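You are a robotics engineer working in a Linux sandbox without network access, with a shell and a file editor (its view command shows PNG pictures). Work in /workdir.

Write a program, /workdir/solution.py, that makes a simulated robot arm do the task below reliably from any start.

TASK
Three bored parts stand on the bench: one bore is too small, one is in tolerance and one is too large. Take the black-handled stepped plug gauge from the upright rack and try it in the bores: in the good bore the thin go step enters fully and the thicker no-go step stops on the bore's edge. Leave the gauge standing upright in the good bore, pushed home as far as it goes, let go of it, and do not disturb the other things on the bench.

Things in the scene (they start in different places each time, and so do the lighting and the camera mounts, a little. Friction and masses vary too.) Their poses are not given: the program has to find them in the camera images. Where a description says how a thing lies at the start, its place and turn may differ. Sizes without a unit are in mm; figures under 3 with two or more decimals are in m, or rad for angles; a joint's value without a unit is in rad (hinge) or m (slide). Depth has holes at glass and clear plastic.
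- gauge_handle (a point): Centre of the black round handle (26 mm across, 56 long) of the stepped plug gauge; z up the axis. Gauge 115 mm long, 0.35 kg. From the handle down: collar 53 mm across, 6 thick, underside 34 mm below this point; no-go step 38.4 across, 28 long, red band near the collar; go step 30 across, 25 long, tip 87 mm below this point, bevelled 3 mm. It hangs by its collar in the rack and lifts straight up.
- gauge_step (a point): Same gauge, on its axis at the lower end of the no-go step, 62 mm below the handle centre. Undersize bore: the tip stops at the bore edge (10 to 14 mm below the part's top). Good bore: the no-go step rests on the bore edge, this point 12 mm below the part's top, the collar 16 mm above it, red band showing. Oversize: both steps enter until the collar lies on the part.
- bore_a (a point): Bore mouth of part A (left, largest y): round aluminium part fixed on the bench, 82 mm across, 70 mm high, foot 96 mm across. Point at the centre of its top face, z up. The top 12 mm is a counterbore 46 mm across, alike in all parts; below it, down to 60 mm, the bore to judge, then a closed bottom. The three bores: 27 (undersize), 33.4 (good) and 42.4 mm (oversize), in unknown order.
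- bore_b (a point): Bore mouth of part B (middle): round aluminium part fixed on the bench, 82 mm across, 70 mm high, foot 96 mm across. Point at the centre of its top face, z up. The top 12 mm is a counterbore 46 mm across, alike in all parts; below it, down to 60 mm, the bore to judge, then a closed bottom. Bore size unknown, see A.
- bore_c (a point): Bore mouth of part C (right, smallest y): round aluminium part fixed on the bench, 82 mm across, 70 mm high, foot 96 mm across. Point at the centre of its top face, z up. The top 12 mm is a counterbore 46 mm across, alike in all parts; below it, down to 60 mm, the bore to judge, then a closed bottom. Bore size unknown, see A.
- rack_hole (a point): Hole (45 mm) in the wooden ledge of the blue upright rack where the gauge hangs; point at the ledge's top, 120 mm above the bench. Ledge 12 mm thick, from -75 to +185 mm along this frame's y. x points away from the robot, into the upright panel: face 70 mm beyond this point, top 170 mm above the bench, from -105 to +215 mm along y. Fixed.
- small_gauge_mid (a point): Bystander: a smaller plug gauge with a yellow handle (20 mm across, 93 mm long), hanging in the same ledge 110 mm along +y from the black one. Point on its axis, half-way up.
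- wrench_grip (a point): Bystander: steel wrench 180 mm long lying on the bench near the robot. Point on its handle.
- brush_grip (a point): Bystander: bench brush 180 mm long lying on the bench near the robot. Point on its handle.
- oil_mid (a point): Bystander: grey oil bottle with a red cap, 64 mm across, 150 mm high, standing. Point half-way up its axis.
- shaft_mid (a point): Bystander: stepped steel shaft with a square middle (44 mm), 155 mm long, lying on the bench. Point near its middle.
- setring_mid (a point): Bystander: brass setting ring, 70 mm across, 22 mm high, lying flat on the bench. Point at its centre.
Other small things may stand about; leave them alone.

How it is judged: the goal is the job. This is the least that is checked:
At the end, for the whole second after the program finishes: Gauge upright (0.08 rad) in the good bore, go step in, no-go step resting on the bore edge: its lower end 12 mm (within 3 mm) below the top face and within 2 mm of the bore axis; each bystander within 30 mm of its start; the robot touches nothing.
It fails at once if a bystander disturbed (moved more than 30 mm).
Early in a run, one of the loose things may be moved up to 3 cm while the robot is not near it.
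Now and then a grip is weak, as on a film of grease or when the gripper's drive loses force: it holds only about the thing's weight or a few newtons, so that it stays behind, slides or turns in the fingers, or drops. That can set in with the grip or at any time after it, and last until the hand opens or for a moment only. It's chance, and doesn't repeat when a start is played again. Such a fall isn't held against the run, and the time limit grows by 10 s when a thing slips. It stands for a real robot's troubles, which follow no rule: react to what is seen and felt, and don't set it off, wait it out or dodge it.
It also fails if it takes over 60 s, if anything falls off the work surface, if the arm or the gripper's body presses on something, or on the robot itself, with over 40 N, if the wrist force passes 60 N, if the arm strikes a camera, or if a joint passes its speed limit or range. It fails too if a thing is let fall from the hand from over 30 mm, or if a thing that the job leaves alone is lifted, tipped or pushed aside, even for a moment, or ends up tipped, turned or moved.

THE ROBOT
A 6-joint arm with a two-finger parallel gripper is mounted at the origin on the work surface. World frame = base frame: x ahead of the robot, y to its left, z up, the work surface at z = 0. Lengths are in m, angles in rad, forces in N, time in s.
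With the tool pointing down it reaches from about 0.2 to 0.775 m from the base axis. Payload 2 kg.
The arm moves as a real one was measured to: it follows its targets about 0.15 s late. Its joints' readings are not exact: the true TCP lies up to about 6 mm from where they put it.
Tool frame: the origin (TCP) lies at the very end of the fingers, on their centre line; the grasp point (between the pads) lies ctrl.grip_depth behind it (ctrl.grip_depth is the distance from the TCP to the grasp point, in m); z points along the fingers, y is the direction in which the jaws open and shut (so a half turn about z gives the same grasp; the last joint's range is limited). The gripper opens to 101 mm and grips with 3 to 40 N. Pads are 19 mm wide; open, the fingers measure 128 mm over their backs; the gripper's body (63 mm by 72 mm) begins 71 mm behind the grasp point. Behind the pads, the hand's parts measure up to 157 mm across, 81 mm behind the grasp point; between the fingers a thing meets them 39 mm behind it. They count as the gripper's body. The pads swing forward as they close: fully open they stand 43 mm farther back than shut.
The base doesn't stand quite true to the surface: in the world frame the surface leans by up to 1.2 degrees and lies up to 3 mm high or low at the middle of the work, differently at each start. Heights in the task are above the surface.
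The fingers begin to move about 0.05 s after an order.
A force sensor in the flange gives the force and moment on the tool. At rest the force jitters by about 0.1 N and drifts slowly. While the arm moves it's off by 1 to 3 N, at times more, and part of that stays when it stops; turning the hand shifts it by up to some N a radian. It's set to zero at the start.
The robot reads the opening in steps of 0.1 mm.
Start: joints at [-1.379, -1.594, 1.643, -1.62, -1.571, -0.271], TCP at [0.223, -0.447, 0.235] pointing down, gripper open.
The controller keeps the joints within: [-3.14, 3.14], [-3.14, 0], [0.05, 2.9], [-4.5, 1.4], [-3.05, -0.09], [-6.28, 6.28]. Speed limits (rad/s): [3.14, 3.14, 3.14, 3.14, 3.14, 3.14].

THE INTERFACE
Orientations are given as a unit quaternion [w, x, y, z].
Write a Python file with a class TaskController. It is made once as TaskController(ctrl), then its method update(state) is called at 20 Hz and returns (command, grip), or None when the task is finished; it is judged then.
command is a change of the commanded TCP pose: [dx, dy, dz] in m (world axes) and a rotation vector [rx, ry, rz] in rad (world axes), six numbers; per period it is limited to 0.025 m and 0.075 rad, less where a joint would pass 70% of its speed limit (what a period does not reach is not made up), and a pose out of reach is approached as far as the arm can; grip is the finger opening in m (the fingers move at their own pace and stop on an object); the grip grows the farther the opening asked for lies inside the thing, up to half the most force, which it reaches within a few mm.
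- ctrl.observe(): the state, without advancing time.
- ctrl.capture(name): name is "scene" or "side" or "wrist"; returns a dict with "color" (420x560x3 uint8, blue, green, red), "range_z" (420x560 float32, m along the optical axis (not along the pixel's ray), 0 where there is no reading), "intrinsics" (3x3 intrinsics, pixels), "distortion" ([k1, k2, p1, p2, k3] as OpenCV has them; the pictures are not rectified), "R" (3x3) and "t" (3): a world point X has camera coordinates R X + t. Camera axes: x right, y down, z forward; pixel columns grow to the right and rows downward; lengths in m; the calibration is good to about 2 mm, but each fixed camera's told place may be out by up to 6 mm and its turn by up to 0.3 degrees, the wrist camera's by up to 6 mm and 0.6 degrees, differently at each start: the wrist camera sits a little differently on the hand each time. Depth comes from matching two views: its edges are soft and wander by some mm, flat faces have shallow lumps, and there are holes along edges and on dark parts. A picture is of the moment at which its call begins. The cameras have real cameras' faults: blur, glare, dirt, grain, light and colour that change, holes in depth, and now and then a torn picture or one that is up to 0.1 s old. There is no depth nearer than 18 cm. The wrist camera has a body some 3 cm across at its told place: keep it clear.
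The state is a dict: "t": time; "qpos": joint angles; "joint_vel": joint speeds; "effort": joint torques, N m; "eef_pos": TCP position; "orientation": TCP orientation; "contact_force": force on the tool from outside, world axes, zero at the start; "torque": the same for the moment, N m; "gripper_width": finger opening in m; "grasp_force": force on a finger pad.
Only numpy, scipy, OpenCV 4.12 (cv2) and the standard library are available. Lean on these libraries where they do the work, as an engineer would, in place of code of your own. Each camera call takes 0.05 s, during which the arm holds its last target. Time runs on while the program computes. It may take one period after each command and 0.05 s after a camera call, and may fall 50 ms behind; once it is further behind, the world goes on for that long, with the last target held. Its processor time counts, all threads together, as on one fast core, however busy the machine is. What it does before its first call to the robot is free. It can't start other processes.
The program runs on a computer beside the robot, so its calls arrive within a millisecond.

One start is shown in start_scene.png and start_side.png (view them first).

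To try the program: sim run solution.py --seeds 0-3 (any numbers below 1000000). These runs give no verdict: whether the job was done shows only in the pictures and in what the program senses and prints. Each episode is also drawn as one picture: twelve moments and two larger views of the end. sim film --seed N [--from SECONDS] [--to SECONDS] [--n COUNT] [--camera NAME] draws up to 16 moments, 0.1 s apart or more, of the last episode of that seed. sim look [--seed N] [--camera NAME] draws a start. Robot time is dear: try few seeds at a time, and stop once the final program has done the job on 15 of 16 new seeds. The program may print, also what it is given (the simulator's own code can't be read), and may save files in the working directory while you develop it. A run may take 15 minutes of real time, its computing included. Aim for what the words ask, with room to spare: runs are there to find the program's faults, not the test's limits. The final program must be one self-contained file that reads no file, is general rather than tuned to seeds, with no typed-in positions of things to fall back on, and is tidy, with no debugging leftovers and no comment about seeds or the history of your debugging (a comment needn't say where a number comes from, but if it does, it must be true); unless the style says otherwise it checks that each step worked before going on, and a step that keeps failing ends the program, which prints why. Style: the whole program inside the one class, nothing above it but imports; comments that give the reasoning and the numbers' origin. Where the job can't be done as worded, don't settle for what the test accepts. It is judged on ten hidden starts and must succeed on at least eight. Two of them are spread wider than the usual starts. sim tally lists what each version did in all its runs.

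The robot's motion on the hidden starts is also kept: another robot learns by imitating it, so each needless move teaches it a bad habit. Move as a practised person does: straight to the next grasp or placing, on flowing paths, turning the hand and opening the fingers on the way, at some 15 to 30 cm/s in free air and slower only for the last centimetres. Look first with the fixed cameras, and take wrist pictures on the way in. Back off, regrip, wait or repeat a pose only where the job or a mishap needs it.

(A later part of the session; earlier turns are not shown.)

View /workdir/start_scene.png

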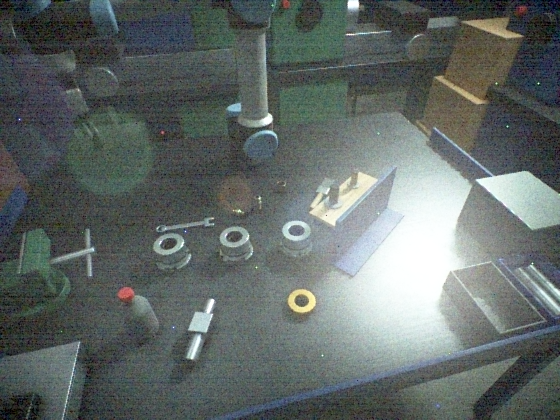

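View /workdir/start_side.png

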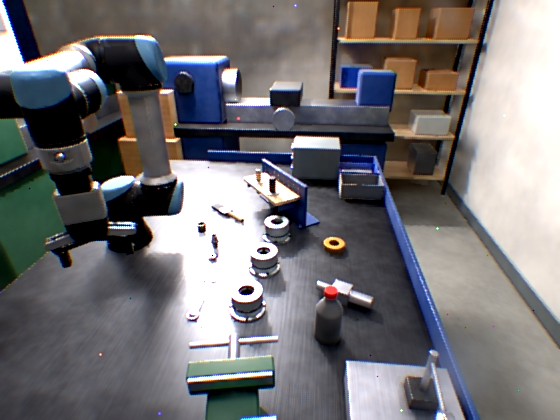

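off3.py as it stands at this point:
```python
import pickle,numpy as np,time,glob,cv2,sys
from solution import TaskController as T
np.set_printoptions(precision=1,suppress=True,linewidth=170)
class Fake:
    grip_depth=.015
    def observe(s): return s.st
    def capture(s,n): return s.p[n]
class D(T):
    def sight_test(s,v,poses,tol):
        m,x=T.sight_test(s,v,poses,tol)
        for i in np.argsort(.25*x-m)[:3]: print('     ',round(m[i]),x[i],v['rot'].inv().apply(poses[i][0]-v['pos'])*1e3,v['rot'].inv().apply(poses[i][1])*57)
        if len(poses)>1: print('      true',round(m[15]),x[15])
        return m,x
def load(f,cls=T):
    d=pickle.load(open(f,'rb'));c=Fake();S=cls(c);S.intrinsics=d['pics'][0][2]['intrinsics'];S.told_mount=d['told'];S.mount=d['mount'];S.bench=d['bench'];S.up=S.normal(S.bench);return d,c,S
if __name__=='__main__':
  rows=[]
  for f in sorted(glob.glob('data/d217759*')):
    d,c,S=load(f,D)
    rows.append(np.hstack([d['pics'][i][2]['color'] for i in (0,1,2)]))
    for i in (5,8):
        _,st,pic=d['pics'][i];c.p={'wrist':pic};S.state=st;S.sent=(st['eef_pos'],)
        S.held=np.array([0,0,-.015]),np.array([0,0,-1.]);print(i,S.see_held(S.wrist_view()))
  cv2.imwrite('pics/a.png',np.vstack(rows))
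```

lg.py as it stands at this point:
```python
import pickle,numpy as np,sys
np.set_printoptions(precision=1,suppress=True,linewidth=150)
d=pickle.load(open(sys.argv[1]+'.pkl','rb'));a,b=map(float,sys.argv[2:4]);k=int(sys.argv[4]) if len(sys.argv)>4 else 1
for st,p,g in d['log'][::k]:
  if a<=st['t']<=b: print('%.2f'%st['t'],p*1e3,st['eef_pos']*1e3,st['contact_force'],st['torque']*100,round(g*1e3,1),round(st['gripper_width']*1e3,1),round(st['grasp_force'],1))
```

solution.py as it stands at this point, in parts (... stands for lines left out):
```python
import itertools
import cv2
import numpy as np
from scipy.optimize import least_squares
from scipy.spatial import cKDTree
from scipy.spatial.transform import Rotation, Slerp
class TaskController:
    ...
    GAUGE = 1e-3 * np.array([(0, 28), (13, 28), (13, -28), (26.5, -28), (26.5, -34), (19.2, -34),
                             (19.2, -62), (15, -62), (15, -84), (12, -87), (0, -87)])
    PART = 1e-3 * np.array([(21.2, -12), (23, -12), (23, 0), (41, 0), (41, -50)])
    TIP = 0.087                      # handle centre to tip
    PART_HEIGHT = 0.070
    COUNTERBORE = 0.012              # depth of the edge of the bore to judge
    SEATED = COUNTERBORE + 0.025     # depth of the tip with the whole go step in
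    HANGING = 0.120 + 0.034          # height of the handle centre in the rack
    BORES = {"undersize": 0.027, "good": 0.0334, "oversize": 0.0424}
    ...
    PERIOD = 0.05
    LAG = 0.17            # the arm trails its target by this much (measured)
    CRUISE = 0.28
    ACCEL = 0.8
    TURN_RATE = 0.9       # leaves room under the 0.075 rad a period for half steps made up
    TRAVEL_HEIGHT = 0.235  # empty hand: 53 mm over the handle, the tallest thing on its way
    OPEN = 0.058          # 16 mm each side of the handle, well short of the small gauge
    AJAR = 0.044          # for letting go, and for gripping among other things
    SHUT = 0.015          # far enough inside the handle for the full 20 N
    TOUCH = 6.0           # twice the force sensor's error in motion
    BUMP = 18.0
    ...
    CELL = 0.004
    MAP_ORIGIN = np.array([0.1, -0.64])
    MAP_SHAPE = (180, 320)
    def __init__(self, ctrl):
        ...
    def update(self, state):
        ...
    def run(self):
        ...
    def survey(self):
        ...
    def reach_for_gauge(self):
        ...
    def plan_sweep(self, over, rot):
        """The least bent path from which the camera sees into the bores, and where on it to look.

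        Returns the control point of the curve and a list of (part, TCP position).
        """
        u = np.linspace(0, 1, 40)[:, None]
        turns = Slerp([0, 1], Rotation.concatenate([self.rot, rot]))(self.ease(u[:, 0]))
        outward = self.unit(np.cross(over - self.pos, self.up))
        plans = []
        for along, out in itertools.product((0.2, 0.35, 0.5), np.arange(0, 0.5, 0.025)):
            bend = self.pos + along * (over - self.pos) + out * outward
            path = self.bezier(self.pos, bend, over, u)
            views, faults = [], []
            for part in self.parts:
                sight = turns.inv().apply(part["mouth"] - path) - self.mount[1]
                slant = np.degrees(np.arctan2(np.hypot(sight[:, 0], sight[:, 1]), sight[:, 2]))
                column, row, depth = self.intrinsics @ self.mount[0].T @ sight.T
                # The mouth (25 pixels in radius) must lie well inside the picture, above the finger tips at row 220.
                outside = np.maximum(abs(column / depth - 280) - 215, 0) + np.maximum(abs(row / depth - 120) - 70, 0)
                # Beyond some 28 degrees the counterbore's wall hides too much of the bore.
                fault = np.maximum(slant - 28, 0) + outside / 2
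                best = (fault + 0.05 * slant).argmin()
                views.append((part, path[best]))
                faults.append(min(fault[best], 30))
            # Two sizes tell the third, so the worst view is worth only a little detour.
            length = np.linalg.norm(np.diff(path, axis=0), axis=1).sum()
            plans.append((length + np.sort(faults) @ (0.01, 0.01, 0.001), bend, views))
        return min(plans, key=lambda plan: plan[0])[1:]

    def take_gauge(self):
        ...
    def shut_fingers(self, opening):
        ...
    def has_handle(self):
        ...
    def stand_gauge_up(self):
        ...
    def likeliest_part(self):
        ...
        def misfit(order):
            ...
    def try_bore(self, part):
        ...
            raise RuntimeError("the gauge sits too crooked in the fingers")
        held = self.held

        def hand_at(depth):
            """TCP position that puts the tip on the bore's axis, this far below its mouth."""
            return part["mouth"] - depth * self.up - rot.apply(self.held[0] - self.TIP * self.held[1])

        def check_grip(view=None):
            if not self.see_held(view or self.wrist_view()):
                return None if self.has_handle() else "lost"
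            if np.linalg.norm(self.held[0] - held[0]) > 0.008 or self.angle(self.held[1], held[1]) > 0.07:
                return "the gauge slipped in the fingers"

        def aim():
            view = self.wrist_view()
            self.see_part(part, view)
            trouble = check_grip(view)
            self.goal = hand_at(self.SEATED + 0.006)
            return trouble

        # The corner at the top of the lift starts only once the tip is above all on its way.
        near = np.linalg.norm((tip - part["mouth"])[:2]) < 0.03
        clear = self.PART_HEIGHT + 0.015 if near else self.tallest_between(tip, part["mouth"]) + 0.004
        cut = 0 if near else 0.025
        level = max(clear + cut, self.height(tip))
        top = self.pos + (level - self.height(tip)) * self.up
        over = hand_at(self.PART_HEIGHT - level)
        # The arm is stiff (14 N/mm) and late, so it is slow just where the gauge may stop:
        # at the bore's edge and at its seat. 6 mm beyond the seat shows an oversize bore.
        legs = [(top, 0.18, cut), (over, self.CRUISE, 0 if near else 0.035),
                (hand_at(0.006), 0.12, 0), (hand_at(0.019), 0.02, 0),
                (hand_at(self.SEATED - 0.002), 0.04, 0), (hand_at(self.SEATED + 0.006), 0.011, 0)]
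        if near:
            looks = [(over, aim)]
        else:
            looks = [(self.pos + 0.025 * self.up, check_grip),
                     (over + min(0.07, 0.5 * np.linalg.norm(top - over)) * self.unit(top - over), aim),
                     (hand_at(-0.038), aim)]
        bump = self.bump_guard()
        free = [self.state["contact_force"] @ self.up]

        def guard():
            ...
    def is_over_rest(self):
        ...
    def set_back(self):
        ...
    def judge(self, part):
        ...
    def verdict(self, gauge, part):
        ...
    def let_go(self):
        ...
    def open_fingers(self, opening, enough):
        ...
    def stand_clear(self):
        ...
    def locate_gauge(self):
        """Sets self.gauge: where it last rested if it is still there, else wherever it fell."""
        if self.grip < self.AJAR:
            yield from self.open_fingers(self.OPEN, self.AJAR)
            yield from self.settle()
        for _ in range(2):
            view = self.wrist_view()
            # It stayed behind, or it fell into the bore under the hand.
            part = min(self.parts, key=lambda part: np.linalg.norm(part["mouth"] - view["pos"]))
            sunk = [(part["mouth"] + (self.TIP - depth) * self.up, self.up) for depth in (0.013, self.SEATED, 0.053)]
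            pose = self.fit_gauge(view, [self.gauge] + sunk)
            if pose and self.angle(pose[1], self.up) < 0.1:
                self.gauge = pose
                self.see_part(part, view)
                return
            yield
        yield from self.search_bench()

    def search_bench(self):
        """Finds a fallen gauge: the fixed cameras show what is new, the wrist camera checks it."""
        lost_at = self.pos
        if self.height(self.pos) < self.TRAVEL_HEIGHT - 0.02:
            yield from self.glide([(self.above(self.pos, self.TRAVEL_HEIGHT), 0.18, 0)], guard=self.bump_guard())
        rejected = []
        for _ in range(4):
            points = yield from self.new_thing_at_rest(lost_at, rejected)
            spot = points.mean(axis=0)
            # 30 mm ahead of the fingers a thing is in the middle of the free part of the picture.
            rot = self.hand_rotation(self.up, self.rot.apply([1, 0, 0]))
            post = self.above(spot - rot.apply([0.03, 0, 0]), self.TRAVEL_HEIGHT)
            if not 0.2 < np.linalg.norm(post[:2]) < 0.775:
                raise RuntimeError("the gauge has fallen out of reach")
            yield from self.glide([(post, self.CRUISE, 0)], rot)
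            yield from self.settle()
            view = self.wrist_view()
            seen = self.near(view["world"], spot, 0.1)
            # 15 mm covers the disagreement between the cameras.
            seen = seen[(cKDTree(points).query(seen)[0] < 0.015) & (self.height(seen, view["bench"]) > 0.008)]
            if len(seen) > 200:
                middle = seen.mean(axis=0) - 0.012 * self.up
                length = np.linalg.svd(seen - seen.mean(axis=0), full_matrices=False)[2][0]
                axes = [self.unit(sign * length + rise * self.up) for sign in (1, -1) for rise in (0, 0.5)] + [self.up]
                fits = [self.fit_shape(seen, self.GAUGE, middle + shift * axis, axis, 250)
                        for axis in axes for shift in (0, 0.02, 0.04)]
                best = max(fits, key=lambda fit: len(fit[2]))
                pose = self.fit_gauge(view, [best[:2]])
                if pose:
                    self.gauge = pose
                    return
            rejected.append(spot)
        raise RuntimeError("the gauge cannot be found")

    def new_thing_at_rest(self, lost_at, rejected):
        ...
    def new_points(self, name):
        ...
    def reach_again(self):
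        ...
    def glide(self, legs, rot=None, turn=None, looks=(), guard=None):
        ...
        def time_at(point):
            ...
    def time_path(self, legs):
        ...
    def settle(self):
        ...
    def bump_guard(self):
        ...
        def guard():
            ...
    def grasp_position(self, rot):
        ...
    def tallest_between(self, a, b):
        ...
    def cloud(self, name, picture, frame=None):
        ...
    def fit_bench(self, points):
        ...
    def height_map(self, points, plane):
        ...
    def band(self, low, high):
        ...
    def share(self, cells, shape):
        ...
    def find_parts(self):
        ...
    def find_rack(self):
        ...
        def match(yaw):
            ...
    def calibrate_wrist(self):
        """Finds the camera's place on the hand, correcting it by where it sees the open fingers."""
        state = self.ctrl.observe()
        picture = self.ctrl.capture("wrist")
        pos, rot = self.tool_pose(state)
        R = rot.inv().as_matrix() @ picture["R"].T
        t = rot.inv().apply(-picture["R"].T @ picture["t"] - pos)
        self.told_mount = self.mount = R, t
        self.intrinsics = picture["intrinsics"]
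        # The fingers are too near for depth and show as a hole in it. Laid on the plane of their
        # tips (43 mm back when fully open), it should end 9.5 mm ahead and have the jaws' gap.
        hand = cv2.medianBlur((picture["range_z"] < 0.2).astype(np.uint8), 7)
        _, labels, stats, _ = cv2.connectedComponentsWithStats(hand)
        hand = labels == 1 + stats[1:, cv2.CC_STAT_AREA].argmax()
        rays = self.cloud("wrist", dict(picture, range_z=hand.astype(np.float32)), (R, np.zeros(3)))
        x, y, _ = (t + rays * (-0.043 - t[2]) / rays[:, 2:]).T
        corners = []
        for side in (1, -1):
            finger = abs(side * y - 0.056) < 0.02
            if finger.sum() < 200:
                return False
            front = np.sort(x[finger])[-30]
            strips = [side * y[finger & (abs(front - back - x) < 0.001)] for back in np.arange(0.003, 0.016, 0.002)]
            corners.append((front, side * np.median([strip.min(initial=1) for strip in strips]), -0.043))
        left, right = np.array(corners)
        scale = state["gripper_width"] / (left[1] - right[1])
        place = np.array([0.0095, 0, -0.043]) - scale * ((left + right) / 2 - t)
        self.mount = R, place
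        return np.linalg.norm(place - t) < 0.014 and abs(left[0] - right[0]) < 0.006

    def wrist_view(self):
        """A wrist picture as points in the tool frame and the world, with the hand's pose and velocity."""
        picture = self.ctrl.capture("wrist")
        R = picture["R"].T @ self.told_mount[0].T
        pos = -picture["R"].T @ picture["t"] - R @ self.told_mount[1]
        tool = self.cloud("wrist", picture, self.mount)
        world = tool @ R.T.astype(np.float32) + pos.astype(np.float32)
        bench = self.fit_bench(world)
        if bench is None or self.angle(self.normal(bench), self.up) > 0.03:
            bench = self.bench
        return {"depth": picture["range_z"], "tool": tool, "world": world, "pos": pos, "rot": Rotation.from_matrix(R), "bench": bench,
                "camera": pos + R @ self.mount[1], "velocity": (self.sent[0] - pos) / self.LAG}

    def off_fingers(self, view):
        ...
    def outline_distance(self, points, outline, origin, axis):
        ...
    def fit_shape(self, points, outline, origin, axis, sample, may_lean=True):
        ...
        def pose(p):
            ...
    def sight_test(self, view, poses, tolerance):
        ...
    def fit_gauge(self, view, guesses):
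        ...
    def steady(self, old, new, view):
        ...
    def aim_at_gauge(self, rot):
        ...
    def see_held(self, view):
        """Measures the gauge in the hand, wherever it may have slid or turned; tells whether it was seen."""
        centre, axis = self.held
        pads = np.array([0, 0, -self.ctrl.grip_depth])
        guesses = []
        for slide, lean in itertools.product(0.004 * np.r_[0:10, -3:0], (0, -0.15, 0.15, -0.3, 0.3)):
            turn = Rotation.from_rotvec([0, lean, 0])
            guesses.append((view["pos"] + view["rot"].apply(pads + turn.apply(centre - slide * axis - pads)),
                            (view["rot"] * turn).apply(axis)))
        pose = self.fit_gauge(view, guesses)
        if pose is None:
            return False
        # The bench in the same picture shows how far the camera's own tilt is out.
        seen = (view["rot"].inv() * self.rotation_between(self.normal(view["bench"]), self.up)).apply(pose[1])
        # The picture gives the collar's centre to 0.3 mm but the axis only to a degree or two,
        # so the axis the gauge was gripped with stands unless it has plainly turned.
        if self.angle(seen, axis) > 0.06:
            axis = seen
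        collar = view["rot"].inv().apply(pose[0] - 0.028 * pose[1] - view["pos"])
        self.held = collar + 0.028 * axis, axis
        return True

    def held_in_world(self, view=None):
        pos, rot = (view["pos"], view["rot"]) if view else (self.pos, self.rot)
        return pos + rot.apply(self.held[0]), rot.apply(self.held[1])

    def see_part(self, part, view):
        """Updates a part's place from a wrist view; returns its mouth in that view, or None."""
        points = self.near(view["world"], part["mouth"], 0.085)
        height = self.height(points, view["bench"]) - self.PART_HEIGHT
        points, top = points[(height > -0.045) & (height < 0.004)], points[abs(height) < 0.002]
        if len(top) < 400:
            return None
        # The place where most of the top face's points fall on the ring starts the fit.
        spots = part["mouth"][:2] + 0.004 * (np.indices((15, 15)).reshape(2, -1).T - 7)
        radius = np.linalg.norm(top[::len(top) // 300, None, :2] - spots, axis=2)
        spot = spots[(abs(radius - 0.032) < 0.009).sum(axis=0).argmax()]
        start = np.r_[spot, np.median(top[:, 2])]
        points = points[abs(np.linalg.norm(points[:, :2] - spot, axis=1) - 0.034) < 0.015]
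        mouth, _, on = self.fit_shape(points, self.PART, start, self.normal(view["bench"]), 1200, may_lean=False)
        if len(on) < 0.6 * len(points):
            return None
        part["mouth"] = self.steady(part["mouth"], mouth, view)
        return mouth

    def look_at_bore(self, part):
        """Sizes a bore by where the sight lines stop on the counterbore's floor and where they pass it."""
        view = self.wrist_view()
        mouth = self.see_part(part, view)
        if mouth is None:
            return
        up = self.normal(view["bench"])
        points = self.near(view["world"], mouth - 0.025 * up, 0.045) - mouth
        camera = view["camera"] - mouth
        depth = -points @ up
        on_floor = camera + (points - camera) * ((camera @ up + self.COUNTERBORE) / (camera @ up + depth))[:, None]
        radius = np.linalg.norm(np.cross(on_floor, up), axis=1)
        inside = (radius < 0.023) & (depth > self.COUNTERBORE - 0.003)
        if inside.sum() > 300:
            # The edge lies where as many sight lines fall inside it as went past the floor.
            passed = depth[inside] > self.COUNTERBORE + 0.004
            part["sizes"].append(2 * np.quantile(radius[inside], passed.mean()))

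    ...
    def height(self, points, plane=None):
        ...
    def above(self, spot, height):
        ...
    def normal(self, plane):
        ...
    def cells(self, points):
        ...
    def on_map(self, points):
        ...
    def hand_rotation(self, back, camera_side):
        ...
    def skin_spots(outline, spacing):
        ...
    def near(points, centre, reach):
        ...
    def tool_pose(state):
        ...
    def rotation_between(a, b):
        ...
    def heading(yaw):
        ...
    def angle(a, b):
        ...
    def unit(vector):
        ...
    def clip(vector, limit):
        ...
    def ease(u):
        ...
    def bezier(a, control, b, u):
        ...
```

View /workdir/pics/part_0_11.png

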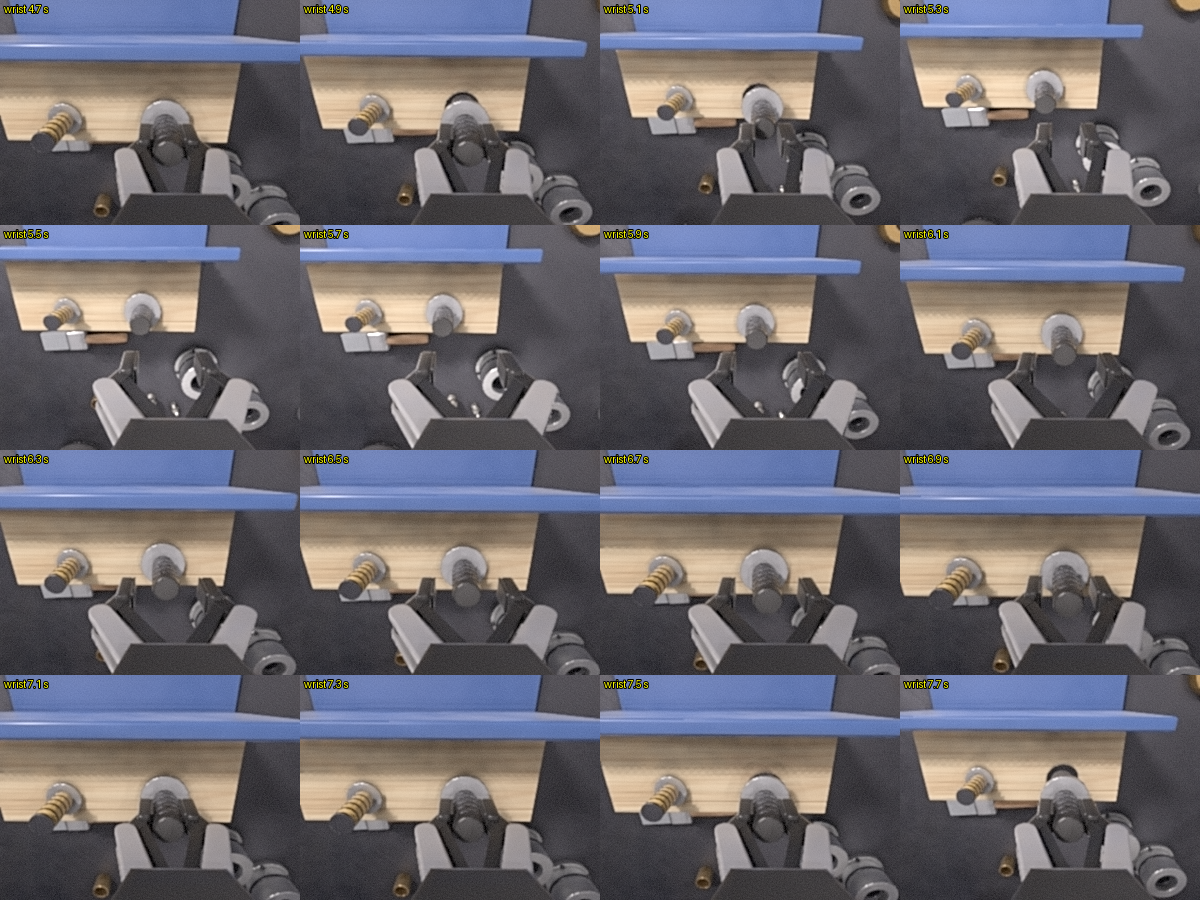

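```bash
cd /workdir; cat > off4.py <<'E'
from off3 import *
for f in sys.argv[1:]:
    d,c,S=load(f+'.pkl');print(f)
    for i,(_,st,pic) in enumerate(d['pics']):
        if st['gripper_width']>.03 or st['gripper_width']<.02: continue
        c.p={'wrist':pic};S.state=st;S.sent=(st['eef_pos'],);v=S.wrist_view();R=v['rot']
        ps=S.fit_gauge(v,[(v['pos']+R.apply([0,0,z]),R.apply([0,0,-1.])) for z in(-.015,-.01,-.005,0)])
        if ps: print(i,round(st['t'],2),R.inv().apply(ps[0]-v['pos'])*1e3,R.inv().apply(ps[1])[:2]*57.3,'bench',R.inv().apply(S.normal(v['bench']))[:2]*57.3,'up',R.inv().apply(S.up)[:2]*57.3)
E
python3 off4.py data/d217916_2668{4,5,7,8}; python3 lg.py data/d217916_26687 6.7 7.9;python3 lg.py data/d217916_26687 10.3 12 2
```

```text
data/d217916_26684
6 4.72 [  0.2   1.  -14.7] [-0.3 -0.2] bench [-1.3 -0.1] up [-0.1 -0. ]
7 5.52 [  0.6   0.7 -14.8] [ 0.2 -0.2] bench [-0.2 -0.4] up [-0. -0.]
8 6.02 [  0.4   0.6 -15.1] [ 0.8 -0.1] bench [-0.2 -0.4] up [-0. -0.]
9 7.77 [  0.2   0.6 -14.7] [-0.4 -0.5] bench [-0.1 -0.3] up [0. 0.]
data/d217916_26685
6 4.9 [ -0.    0.2 -15.4] [ 0.8 -0.3] bench [-0.1 -0. ] up [-0.1 -0. ]
7 6.05 [ -0.4   0.2 -15.1] [-0.5 -0.4] bench [-0.4 -0.6] up [-0. -0.]
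8 6.55 [ -0.2   0.2 -15.2] [ 0.1 -0.3] bench [-0.4 -0.6] up [-0. -0.]
9 8.2 [ -0.1  -0.  -15.5] [ 0.8 -0.7] bench [-0.3 -0.5] up [0. 0.]
data/d217916_26687
6 4.85 [  0.3   0.  -14.2] [ 0.9 -1. ] bench [-1.5 -0.4] up [-0.1 -0.1]
9 7.55 [  0.2  -0.1 -15.4] [ 2.2 -0.3] bench [-1.3  0.3] up [0.2 0.6]
10 9.55 [  0.3  -0.5 -15.5] [ 2.4 -0.6] bench [ 0.3 -0.2] up [0.2 0.6]
11 10.05 [-0.3 -0.2 -8. ] [ 2.  -0.6] bench [ 0.3 -0.2] up [0.2 0.6]
12 11.75 [-0.6 -0.4 -8. ] [ 2.2 -1.2] bench [ 0.3 -0.1] up [0.2 0.7]
data/d217916_26688
6 5.07 [ 0.1  0.7 11.9] [-1.9 -3.6] bench [-1.3  0.2] up [-0. -0.]
9 7.32 [  0.    0.1 -14.3] [-0.4 -0.5] bench [-1.4 -0.1] up [-0.2 -0.4]
10 8.62 [  0.1  -0.2 -14.5] [-0.2 -0.4] bench [-0.1 -0.5] up [-0.1 -0.4]
11 9.17 [ -0.    0.2 -14.5] [-0.1 -0.4] bench [-0.1 -0.5] up [-0.1 -0.4]
12 10.87 [  0.   -0.  -14.3] [-0.7 -0. ] bench [-0.  -0.4] up [-0.1 -0.3]
6.70 [507.4 154.4 138.2] [507.3 154.4 144.2] [ 1.7  1.5 -0.6] [ 2.2  2.1 -0.9] 58.0 58.0 0.0
6.75 [507.4 154.4 138.2] [507.3 154.4 141.9] [1.4 1.8 0.7] [ 4.5  2.  -0.7] 15.0 58.0 0.0
6.80 [507.4 154.4 138.2] [507.3 154.4 140.3] [ 1.7  1.3 -0.4] [ 3.   2.5 -0.9] 15.0 58.0 0.0
6.85 [507.4 154.4 138.2] [507.3 154.4 139.3] [ 1.9  2.  -0.4] [ 4.   1.5 -1.3] 15.0 53.0 0.0
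6.90 [507.4 154.4 138.2] [507.3 154.4 138.7] [2.  1.5 0. ] [2.9 2.1 0.8] 15.0 46.6 0.0
6.95 [507.4 154.4 138.2] [507.3 154.4 138.4] [ 2.   2.1 -0.1] [ 0.8  2.3 -0.6] 15.0 40.2 0.0
7.00 [507.4 154.4 138.2] [507.3 154.4 138.3] [2.3 2.1 0.2] [ 1.1  2.5 -1.4] 15.0 33.9 0.0
7.05 [507.4 154.4 138.2] [507.3 154.4 138.2] [1.7 2.2 0.4] [ 3.3  2.9 -2.8] 15.0 27.6 0.0
7.10 [507.4 154.4 138.2] [507.4 154.5 138.4] [0.7 1.8 3.4] [19.8 40.  -1. ] 15.0 25.2 17.6
7.15 [507.4 154.4 139.2] [507.4 154.5 138.4] [1.  2.4 3.9] [25.1 45.6 -0.2] 15.0 25.2 17.6
7.20 [507.4 154.4 142.2] [507.4 154.5 138.4] [0.9 2.2 3.7] [26.2 41.3 -1.1] 15.0 25.2 17.6
7.25 [507.3 154.4 147.2] [507.3 154.5 138.5] [ 2.   2.9 -0.6] [32.7  7.2 -0.4] 15.0 25.2 17.9
7.30 [507.3 154.5 154.2] [507.1 154.4 139. ] [ 1.5  1.2 -4.6] [ 0.5  9.  -0.5] 15.0 25.2 18.4
7.35 [507.2 154.5 162.9] [506.9 154.4 140.9] [ 2.   1.5 -5.8] [ 2.6  4.9 -3.3] 15.0 25.2 18.4
7.40 [507.2 154.6 171.9] [506.8 154.4 144.5] [ 1.6  1.7 -5.4] [ 3.3  2.1 -1.3] 15.0 25.2 18.4
7.45 [507.1 154.6 180.9] [506.8 154.5 149.8] [ 1.5  2.  -5.3] [ 2.3  4.9 -0.7] 15.0 25.2 18.4
7.50 [507.  154.7 194.4] [506.9 154.5 156.7] [ 1.6  1.7 -5.1] [ 3.7  2.9 -0.5] 15.0 25.2 18.4
7.55 [507.1 153.2 207.7] [507.  154.5 164.6] [ 1.1  1.1 -4.4] [ 6.  -0.  -0.2] 15.0 25.2 18.4
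7.65 [507.3 149.4 214.5] [507.3 154.7 182.5] [ 2.7  2.1 -2.5] [  8.7 -10.5  -1.2] 15.0 25.2 18.4
7.70 [507.7 143.4 219.1] [507.1 154.3 190.2] [ 1.4  2.1 -4.2] [17.   9.5  0.1] 15.0 25.2 18.4
7.75 [508.3 135.1 221.5] [507.1 153.2 198.6] [ 1.8  1.8 -3.3] [22.4  5.4  0.5] 15.0 25.2 18.4
7.80 [509.  125.9 221.8] [507.4 150.6 206.2] [ 2.1  2.7 -3. ] [27.8  4.  -1.3] 15.0 25.2 18.4
7.85 [509.7 115.  221.9] [507.7 146.2 212.3] [ 1.8  3.  -3. ] [26.2  4.6 -1.6] 15.0 25.2 18.4
7.90 [510.7 102.2 222. ] [508.2 139.9 216.4] [ 1.   2.2 -2.8] [24.7  4.2  0.3] 15.0 25.2 18.4
10.35 [ 549.  -366.5  145. ] [ 548.7 -366.2  151.7] [ 2.3  1.7 -4.5] [ 2.7  2.9 -1.5] 15.0 25.0 25.0
10.45 [ 549.  -366.5  143.1] [ 548.7 -366.2  147.1] [ 1.7  1.6 -4.2] [ 1.2  2.7 -1. ] 15.0 25.0 25.0
10.55 [ 549.  -366.5  141.1] [ 548.7 -366.3  144.6] [ 2.   1.5 -4.2] [1.8 4.1 0.3] 15.0 25.0 25.0
10.65 [ 549.  -366.5  139.1] [ 548.8 -366.3  142.5] [ 1.6  1.2 -3.5] [ 3.1  3.9 -1.6] 15.0 25.0 25.0
10.75 [ 549.  -366.5  137.1] [ 548.8 -366.3  140.5] [ 2.   1.2 -3.7] [ 3.1  4.3 -2.2] 15.0 25.0 25.0
10.85 [ 549.  -366.5  135.1] [ 548.8 -366.3  138.5] [ 1.7  0.9 -3.6] [ 3.4  3.9 -1.9] 15.0 25.0 25.0
10.95 [ 549.  -366.6  131.6] [ 548.7 -366.5  136.6] [ 0.2 -0.2 -1.1] [-43.   66.3  -3.1] 15.0 25.0 25.1
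11.05 [ 549.1 -366.6  127.6] [ 548.6 -366.6  134.2] [ 0.1 -0.6 -2.6] [-51.4  67.7  -2.6] 15.0 25.0 25.1
11.15 [ 549.1 -366.6  123.6] [ 548.6 -366.7  130.7] [-0.2  0.3 -3.5] [-57.5  70.   -1.5] 15.0 25.0 25.1
11.25 [ 549.1 -366.6  119.6] [ 548.6 -366.7  126.9] [ 0.1 -0.7 -3.3] [-59.2  74.9  -0.7] 15.0 25.0 25.1
11.35 [ 549.1 -366.7  117.5] [ 548.6 -366.7  123. ] [ 0.3  0.  -3. ] [-63.9  79.1  -1.7] 15.0 25.0 25.1
11.45 [ 549.1 -366.7  116.4] [ 548.6 -366.8  119.4] [-0.3 -0.7 -3.5] [-69.2  80.3  -2.7] 15.0 25.0 25.1
11.55 [ 549.1 -366.7  115.3] [ 548.5 -366.8  117.3] [-0.3 -0.6 -3.3] [-70.8  83.1  -1.8] 15.0 25.0 25.1
11.65 [ 549.1 -366.7  114.2] [ 548.6 -366.8  115.9] [ 0.1 -0.8 -2.9] [-71.8  86.2  -2.1] 15.0 25.0 25.1
11.75 [ 549.1 -366.7  115.6] [ 548.7 -367.2  115.5] [-3.9  0.5  9.7] [-10.8 212.1   1.8] 44.0 25.0 26.4
11.90 [ 549.1 -366.7  115.6] [ 549.  -366.8  115.5] [2.1 1.6 0.5] [ 5.5  0.9 -0.6] 44.0 30.0 0.0
12.00 [ 549.1 -366.6  119.6] [ 549.1 -366.7  115.6] [2.1 1.5 0.9] [ 4.1  1.9 -1.2] 44.0 42.8 0.0
```

```bash
cd /workdir; python3 - <<'E'
s=open('solution.py').read()
def between(s,a,b,new):
    i=s.index(a);j=s.index(b,i);return s[:i]+new+s[j:]
def rep(a,b):
    global s
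    assert a in s,a
    s=s.replace(a,b)
rep('''        self.intrinsics = picture["intrinsics"]
''','''        self.intrinsics = picture["intrinsics"]
        # From the start pose the camera sees a wide stretch of bench, which shows its tilt.
        bench = self.fit_bench(self.cloud("wrist", picture))
        if bench is None or self.angle(self.normal(bench), self.up) > 0.025:
            return False
        R = (rot.inv() * self.rotation_between(self.normal(bench), self.up) * rot).as_matrix() @ R
''')
rep("correcting it by where it sees the open fingers.","correcting it by how it sees the bench and the open fingers.")
s=between(s,'        bench = self.fit_bench(world)','        return {"depth"','')
rep(' "bench": bench,\n','\n')
s=between(s,"        # The bench in the same picture shows",'        # The picture gives the collar','        seen = view["rot"].inv().apply(pose[1])\n')
rep('''        height = self.height(points, view["bench"]) - self.PART_HEIGHT
        points, top = points[(height > -0.045) & (height < 0.004)], points[abs(height) < 0.002]
        if len(top) < 400:
            return None
''','''        height = (points - part["mouth"]) @ self.up
        # The top face is the most crowded level near where it is expected.
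        counts, levels = np.histogram(height, np.arange(-0.014, 0.015, 0.002))
        if counts.max() < 300:
            return None
        height -= np.median(height[abs(height - levels[counts.argmax()] - 0.001) < 0.003])
        points, top = points[(height > -0.045) & (height < 0.004)], points[abs(height) < 0.002]
''')
rep('top[::len(top) // 300,','top[::len(top) // 300 + 1,')
rep('start, self.normal(view["bench"]), 1200','start, self.up, 1200')
rep('''        up = self.normal(view["bench"])
''','''        up = self.up
''')
rep('''            # 15 mm covers the disagreement between the cameras.
            seen = seen[(cKDTree(points).query(seen)[0] < 0.015) & (self.height(seen, view["bench"]) > 0.008)]
''','''            # Keep what stands clear of the bench and, within the 15 mm the cameras may disagree, is new.
            height = self.height(seen)
            floor = np.median(np.r_[0, height[height < 0.012]])
            seen = seen[(cKDTree(points).query(seen)[0] < 0.015) & (height > floor + 0.008)]
''')
# slides near the bore are taken up on the move
s=between(s,"        def check_grip(view=None):","        # The corner at the top",'''        def check_lift():
            if self.see_held(self.wrist_view()) and np.linalg.norm(self.held[0] - held[0]) > 0.008:
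                return "the gauge slipped in the fingers"

        def aim():
            # This near the bore a gauge that has only slid is best put in without delay.
            view = self.wrist_view()
            self.see_part(part, view)
            self.see_held(view)
            self.goal = hand_at(self.SEATED + 0.006)
            if self.angle(self.held[1], held[1]) > 0.07:
                return "the gauge turned in the fingers"

''')
rep("self.up, check_grip)","self.up, check_lift)")
rep('''            if pose and self.angle(pose[1], self.up) < 0.1:
                self.gauge = pose
''','''            if pose and self.angle(pose[1], self.up) < 0.1:
                self.gauge = self.squared(pose, self.up)
''')
rep('''                if pose:
                    self.gauge = pose
''','''                if pose:
                    self.gauge = self.squared(pose, self.up)
''')
s=between(s,'        seen = view["rot"].inv().apply(pose[1])','    def held_in_world','''        to_tool = view["rot"].inv()
        self.held = self.squared((to_tool.apply(pose[0] - view["pos"]), to_tool.apply(pose[1])), axis)
        return True

    def squared(self, pose, expected_axis):
        """The measured pose with the expected axis, unless the gauge has plainly turned from that.

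        A picture gives the collar's centre to 0.3 mm, but the axis only to a degree or so.
        """
        centre, axis = pose
        if self.angle(axis, expected_axis) > 0.045:
            return pose
        return centre + 0.028 * (expected_axis - axis), expected_axis

''')
rep('''                views.append((part, path[best]))
''','''                if fault[best] < 8:
                    views.append((part, path[best]))
''')
open('solution.py','w').write(s)
E
cat > inj.py <<'E'

Logged=TaskController
class TaskController(Logged):
    n=0;frac=None
    def try_bore(s,part):
        s.tgt=part['mouth'].copy(); s.from_=s.pos.copy(); return (yield from Logged.try_bore(s,part))
    def update(s,st):
        r=Logged.update(s,st)
        if s.frac is None and s.parts: s.frac=np.random.default_rng(int(s.gauge[0][0]*1e6)).uniform(*FR)
        if r is not None and s.held is not None and hasattr(s,'tgt') and s.n<5:
            if s.n or np.linalg.norm((st['eef_pos']-s.from_)[:2])>s.frac*np.linalg.norm((s.tgt-s.from_)[:2]):
                if not s.n: s.P('INJECT',s.frac,st['eef_pos']*1e3)
                s.n+=1; return r[0],0.027
        return r
    def new_thing_at_rest(s,*a):
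        r=yield from Logged.new_thing_at_rest(s,*a); s.P('new thing',len(r),r.mean(0)*1e3); return r
    def reach_again(s):
        s.P('gauge',s.gauge[0]*1e3,'h %.1f'%(s.height(s.gauge[0])*1e3),s.gauge[1]*100,'tilt %.0f'%np.degrees(s.angle(s.gauge[1],s.up))); yield from Logged.reach_again(s)
FR=(.2,.8)
E
cat solution.py devtail.py inj.py > dev.py; sim run dev.py --seeds 12-14
```

```text
seed 12: ran (19.44 s, 0.49 s of it while the program computed)
  peaks (forces smoothed over 0.04 s; joint_speed as a share of its limit): {'wrist_N': 8.68, 'joint_speed': 0.22}
  printed:
     2.39 part C [ 487.7 -228.6   76.1] [ 489.8 -223.6   76.1] ang 21
     2.79 part A [477.7  -6.7  73.8] [479.4  -2.6  73.8] ang 4
     3.89 aim [536.  269.3 155.8] [ 2.  -0.7  4.6]
     4.29 aim [535.6 269.8 155.9] [-0.3  0.5  0.1]
     4.69 glide end None [535.9 269.6 140.9]
     5.54 held True [  0.1   0.  -14.4] [0. 0.] F [ 0.8 -0.5 -5.7] 18.4 fx 10.5 fz 4.2
     6.34 INJECT 0.48163736938157653 [505.  128.1 223.2]
     6.59 part A [476.1  -4.8  73.7] [476.7  -2.   73.6] ang 27
     6.69 held False [  0.1   0.  -14.4] [0. 0.] F [ 1.   0.4 -0.4] 0.0 fx 10.2 fz 3.0
     6.89 glide end lost [475.1  -0.1 200.2]
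     7.84 glide end None [475.1  -0.1 234.3]
     8.44 new thing 534 [484.2 112.8  26.7]
     9.14 glide end None [469.2  86.9 233.2]
    The gauge is neither in the hand nor seated: taking it again.
     9.49 gauge [458.9  86.5  35.6] h 37.5 [-65.7 -71.8  22.9] tilt 77
    10.74 aim [459.2  86.4  35.6] [ 0.3 -0.1 -0. ]
    11.44 glide end None [454.1  80.5  22.5]
    13.99 glide end None [515.  149.7  99.4]
    14.24 held True [ 2.2 -0.1 -4.3] [-22.9   0.2] F [ 1.  -0.8 -4. ] 8.1 fx 10.2 fz 2.1
    14.69 held True [ 2.4 -0.2 -4.2] [-22.9   0.2] F [ 1.6  0.  -5. ] 20.8 fx 10.5 fz 1.3
    15.34 part A [476.9  -5.3  73.2] [477.7  -2.4  72.9] ang 37
    15.34 held True [ 2.5 -0.3 -4.2] [-22.9   0.2] F [ 1.6  0.1 -4.7] 20.7 fx 10.0 fz 2.0
    15.59 part A [477.7  -5.7  72.9] [478.   -4.4  74.5] ang 35
    15.59 held True [ 2.5 -0.3 -4.2] [-22.9   0.2] F [ 1.3 -1.4 -2.7] 20.8 fx 9.7 fz 1.0
    17.19 glide end stopped [474.9  -7.  118.6]
    17.29 held True [ 2.5 -0.6 -4.2] [-22.9   0.2] F [-0.1  2.3  9.6] 22.2 fx 10.0 fz 1.5
    17.29 part A [477.9  -5.8  72.8] [477.9  -5.8  72.8] ang 41
    17.29 verdict good [  0.5   1.2 -37.1] collar [-0.1  1.6 -0.1] tilt 0.0
    17.94 glide end None [486.7   7.5 163.1]
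    18.14 part A [477.7  -5.5  72.8] [477.7  -5.5  72.8] ang 38
    18.14 verdict good [  1.    1.3 -37. ] collar [0.4 1.7 0. ] tilt 0.0
    The gauge is seated in part A, the good bore.
    data/d218055_32394 [('A', array([33.6]), None), ('B', array([], dtype=float64), None), ('C', array([27.5]), None)] mount [ 1.5  0.7 -1.9]
seed 13: ran (18.82 s, 0.47 s of it while the program computed)
  peaks (forces smoothed over 0.04 s; joint_speed as a share of its limit): {'wrist_N': 7.6, 'joint_speed': 0.27}
  printed:
     2.19 part C [ 468.8 -299.4   70.6] [ 471.4 -294.8   70.7] ang 19
     2.34 part B [ 474.9 -164.    71.2] [ 475.6 -162.9   71.2] ang 1
     3.39 part A [441.8 179.6  72.8] [440.2 176.8  72.8] ang 22
     4.04 aim [628.  240.8 155.5] [ 2.  -1.2  0. ]
     4.49 aim [627.7 242.  155.6] [-0.3  1.2  0.1]
     4.89 glide end None [627.5 242.1 140.6]
     5.74 held True [  0.1  -0.4 -14.6] [0. 0.] F [ 3.9 -2.1 -4. ] 18.2 fx 10.2 fz 2.5
     6.74 INJECT 0.409654668101928 [566.5  73.3 233.6]
     7.14 glide end lost [513.  -69.2 233.6]
     7.99 new thing 617 [502.2 -49.7  33.3]
     8.39 glide end None [490.  -77.1 236.6]
    The gauge is neither in the hand nor seated: taking it again.
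     8.72 gauge [487.2 -84.8  34.7] h 33.1 [-45.  -86.2  23.4] tilt 77
     9.87 aim [487.3 -84.1  34.7] [0.  0.6 0. ]
    10.57 glide end None [483.5 -91.   21.6]
    13.12 glide end None [527.5  -9.7  98.1]
    13.37 held True [ 4.6 -0.3 -5.8] [-33.9   0.1] F [ 3.7 -2.5 -2.9] 7.6 fx 10.3 fz 0.0
    13.82 held True [ 4.6 -0.3 -5.9] [-33.9   0.1] F [ 5.  -2.  -3.8] 20.9 fx 10.2 fz 2.4
    14.67 part B None [ 475.6 -162.9   71.2] ang 43
    14.67 held True [ 4.9 -0.2 -5.9] [-33.9   0.1] F [ 5.7 -0.6 -3.1] 20.9 fx 10.2 fz -0.9
    15.07 part B [ 476.3 -162.8   70.8] [ 476.4 -162.7   70.9] ang 43
    15.07 held True [ 4.9 -0.2 -6. ] [-33.9   0.1] F [ 5.3 -0.1 -1.7] 20.9 fx 10.2 fz 0.0
    16.52 glide end stopped [ 473.6 -169.6  117.5]
    16.62 held True [ 4.8 -0.4 -5.8] [-33.9   0.1] F [4.3 2.  9. ] 22.0 fx 10.4 fz 1.6
    16.62 part B [ 476.4 -162.4   70.7] [ 476.4 -162.4   70.7] ang 52
    16.62 verdict good [ -0.7  -0.3 -36.9] collar [-0.3 -0.4  0.1] tilt 0.0
    17.32 glide end None [ 487.5 -144.4  158.3]
    17.47 part B [ 476.4 -162.5   70.8] [ 476.4 -162.5   70.8] ang 49
    17.47 verdict good [ -0.4   0.7 -37. ] collar [0.1 0.6 0. ] tilt 0.0
    The gauge is seated in part B, the good bore.
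    data/d218055_32396 [('A', array([26.2]), None), ('B', array([34.1]), None), ('C', array([40.8]), None)] mount [-1.4  3.4 -2.4]
seed 14: ran (20.09 s, 0.44 s of it while the program computed)
  peaks (forces smoothed over 0.04 s; joint_speed as a share of its limit): {'wrist_N': 7.04, 'joint_speed': 0.28}
  printed:
     2.52 part B [ 559.1 -198.7   74.8] [ 560.3 -194.7   74.8] ang 28
     3.02 part A [636.1 -28.6  74.2] [636.5 -26.5  74.2] ang 28
     3.42 aim [538.3 273.5 155. ] [ 4.3 -0.5  2.9]
     3.77 aim [537.3 270.3 154.6] [-1.  -3.2 -0.5]
     4.17 glide end None [537.5 270.2 139.6]
     5.03 held True [ -0.1   0.1 -14.6] [-2.5  0.5] F [-0.3 -0.  -4.8] 18.2 fx 10.9 fz 2.1
     6.17 INJECT 0.48163736938157653 [548.4  33.1 225.1]
     6.58 glide end lost [ 555.3 -119.3  227.5]
     7.42 new thing 625 [550.3 -72.7  36. ]
     7.92 glide end None [523.8 -86.8 235.3]
    The gauge is neither in the hand nor seated: taking it again.
     8.29 gauge [ 555.5 -102.4   37.6] h 36.9 [ 18.3 -95.3  24.3] tilt 76
    11.34 aim [ 555.5 -102.3   37.6] [ 0.   0.1 -0. ]
    11.99 glide end None [ 557.1 -110.    24.5]
    14.54 glide end None [538.7 -18.9 100.3]
    14.74 held True [ 3.1 -0.2 -4.9] [-26.8   0.3] F [ 0.5  0.6 -2.8] 7.8 fx 11.1 fz -1.2
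    15.19 held True [ 3.3  0.  -4.9] [-26.8   0.3] F [ 2.   0.6 -3.9] 20.9 fx 11.2 fz -2.8
    15.94 part B [ 559.1 -197.8   75.4] [ 558.8 -194.9   75. ] ang 41
    15.94 held True [ 3.  -0.2  0.3] [-26.8   0.3] F [ 0.   2.8 -3.7] 20.8 fx 11.1 fz -0.8
    16.24 part B [ 559.1 -197.9   74.7] [ 559.1 -196.9   76.3] ang 39
    16.24 held True [ 2.7 -0.1  0.3] [-26.8   0.3] F [ 1.   0.2 -2.8] 20.8 fx 11.1 fz -1.2
    17.84 glide end stopped [ 559.1 -198.8  124.5]
    17.94 held True [ 3.3 -0.2 -0.3] [-26.8   0.3] F [-1.3 -0.1  7.5] 21.6 fx 11.0 fz -0.7
    17.94 part B [ 559.  -197.7   74.4] [ 559.  -197.7   74.4] ang 45
    17.94 verdict good [  0.4   0.8 -36.5] collar [-0.   1.1  0.5] tilt 0.1
    18.59 glide end None [ 554.6 -178.8  164.1]
    18.79 part B [ 559.1 -197.8   74.8] [ 559.1 -197.8   74.8] ang 43
    18.79 verdict good [  0.5   0.2 -36.8] collar [0.2 0.4 0.2] tilt 0.0
    The gauge is seated in part B, the good bore.
    data/d218055_32395 [('A', array([40.1]), None), ('B', array([32.4]), None), ('C', array([], dtype=float64), None)] mount [-4.3  2.3  0. ]
seed 12 drawn, picture: /workdir/pics/film_25_12.png
seed 13 drawn, picture: /workdir/pics/film_25_13.png
seed 14 drawn, picture: /workdir/pics/film_25_14.png
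3 run
```

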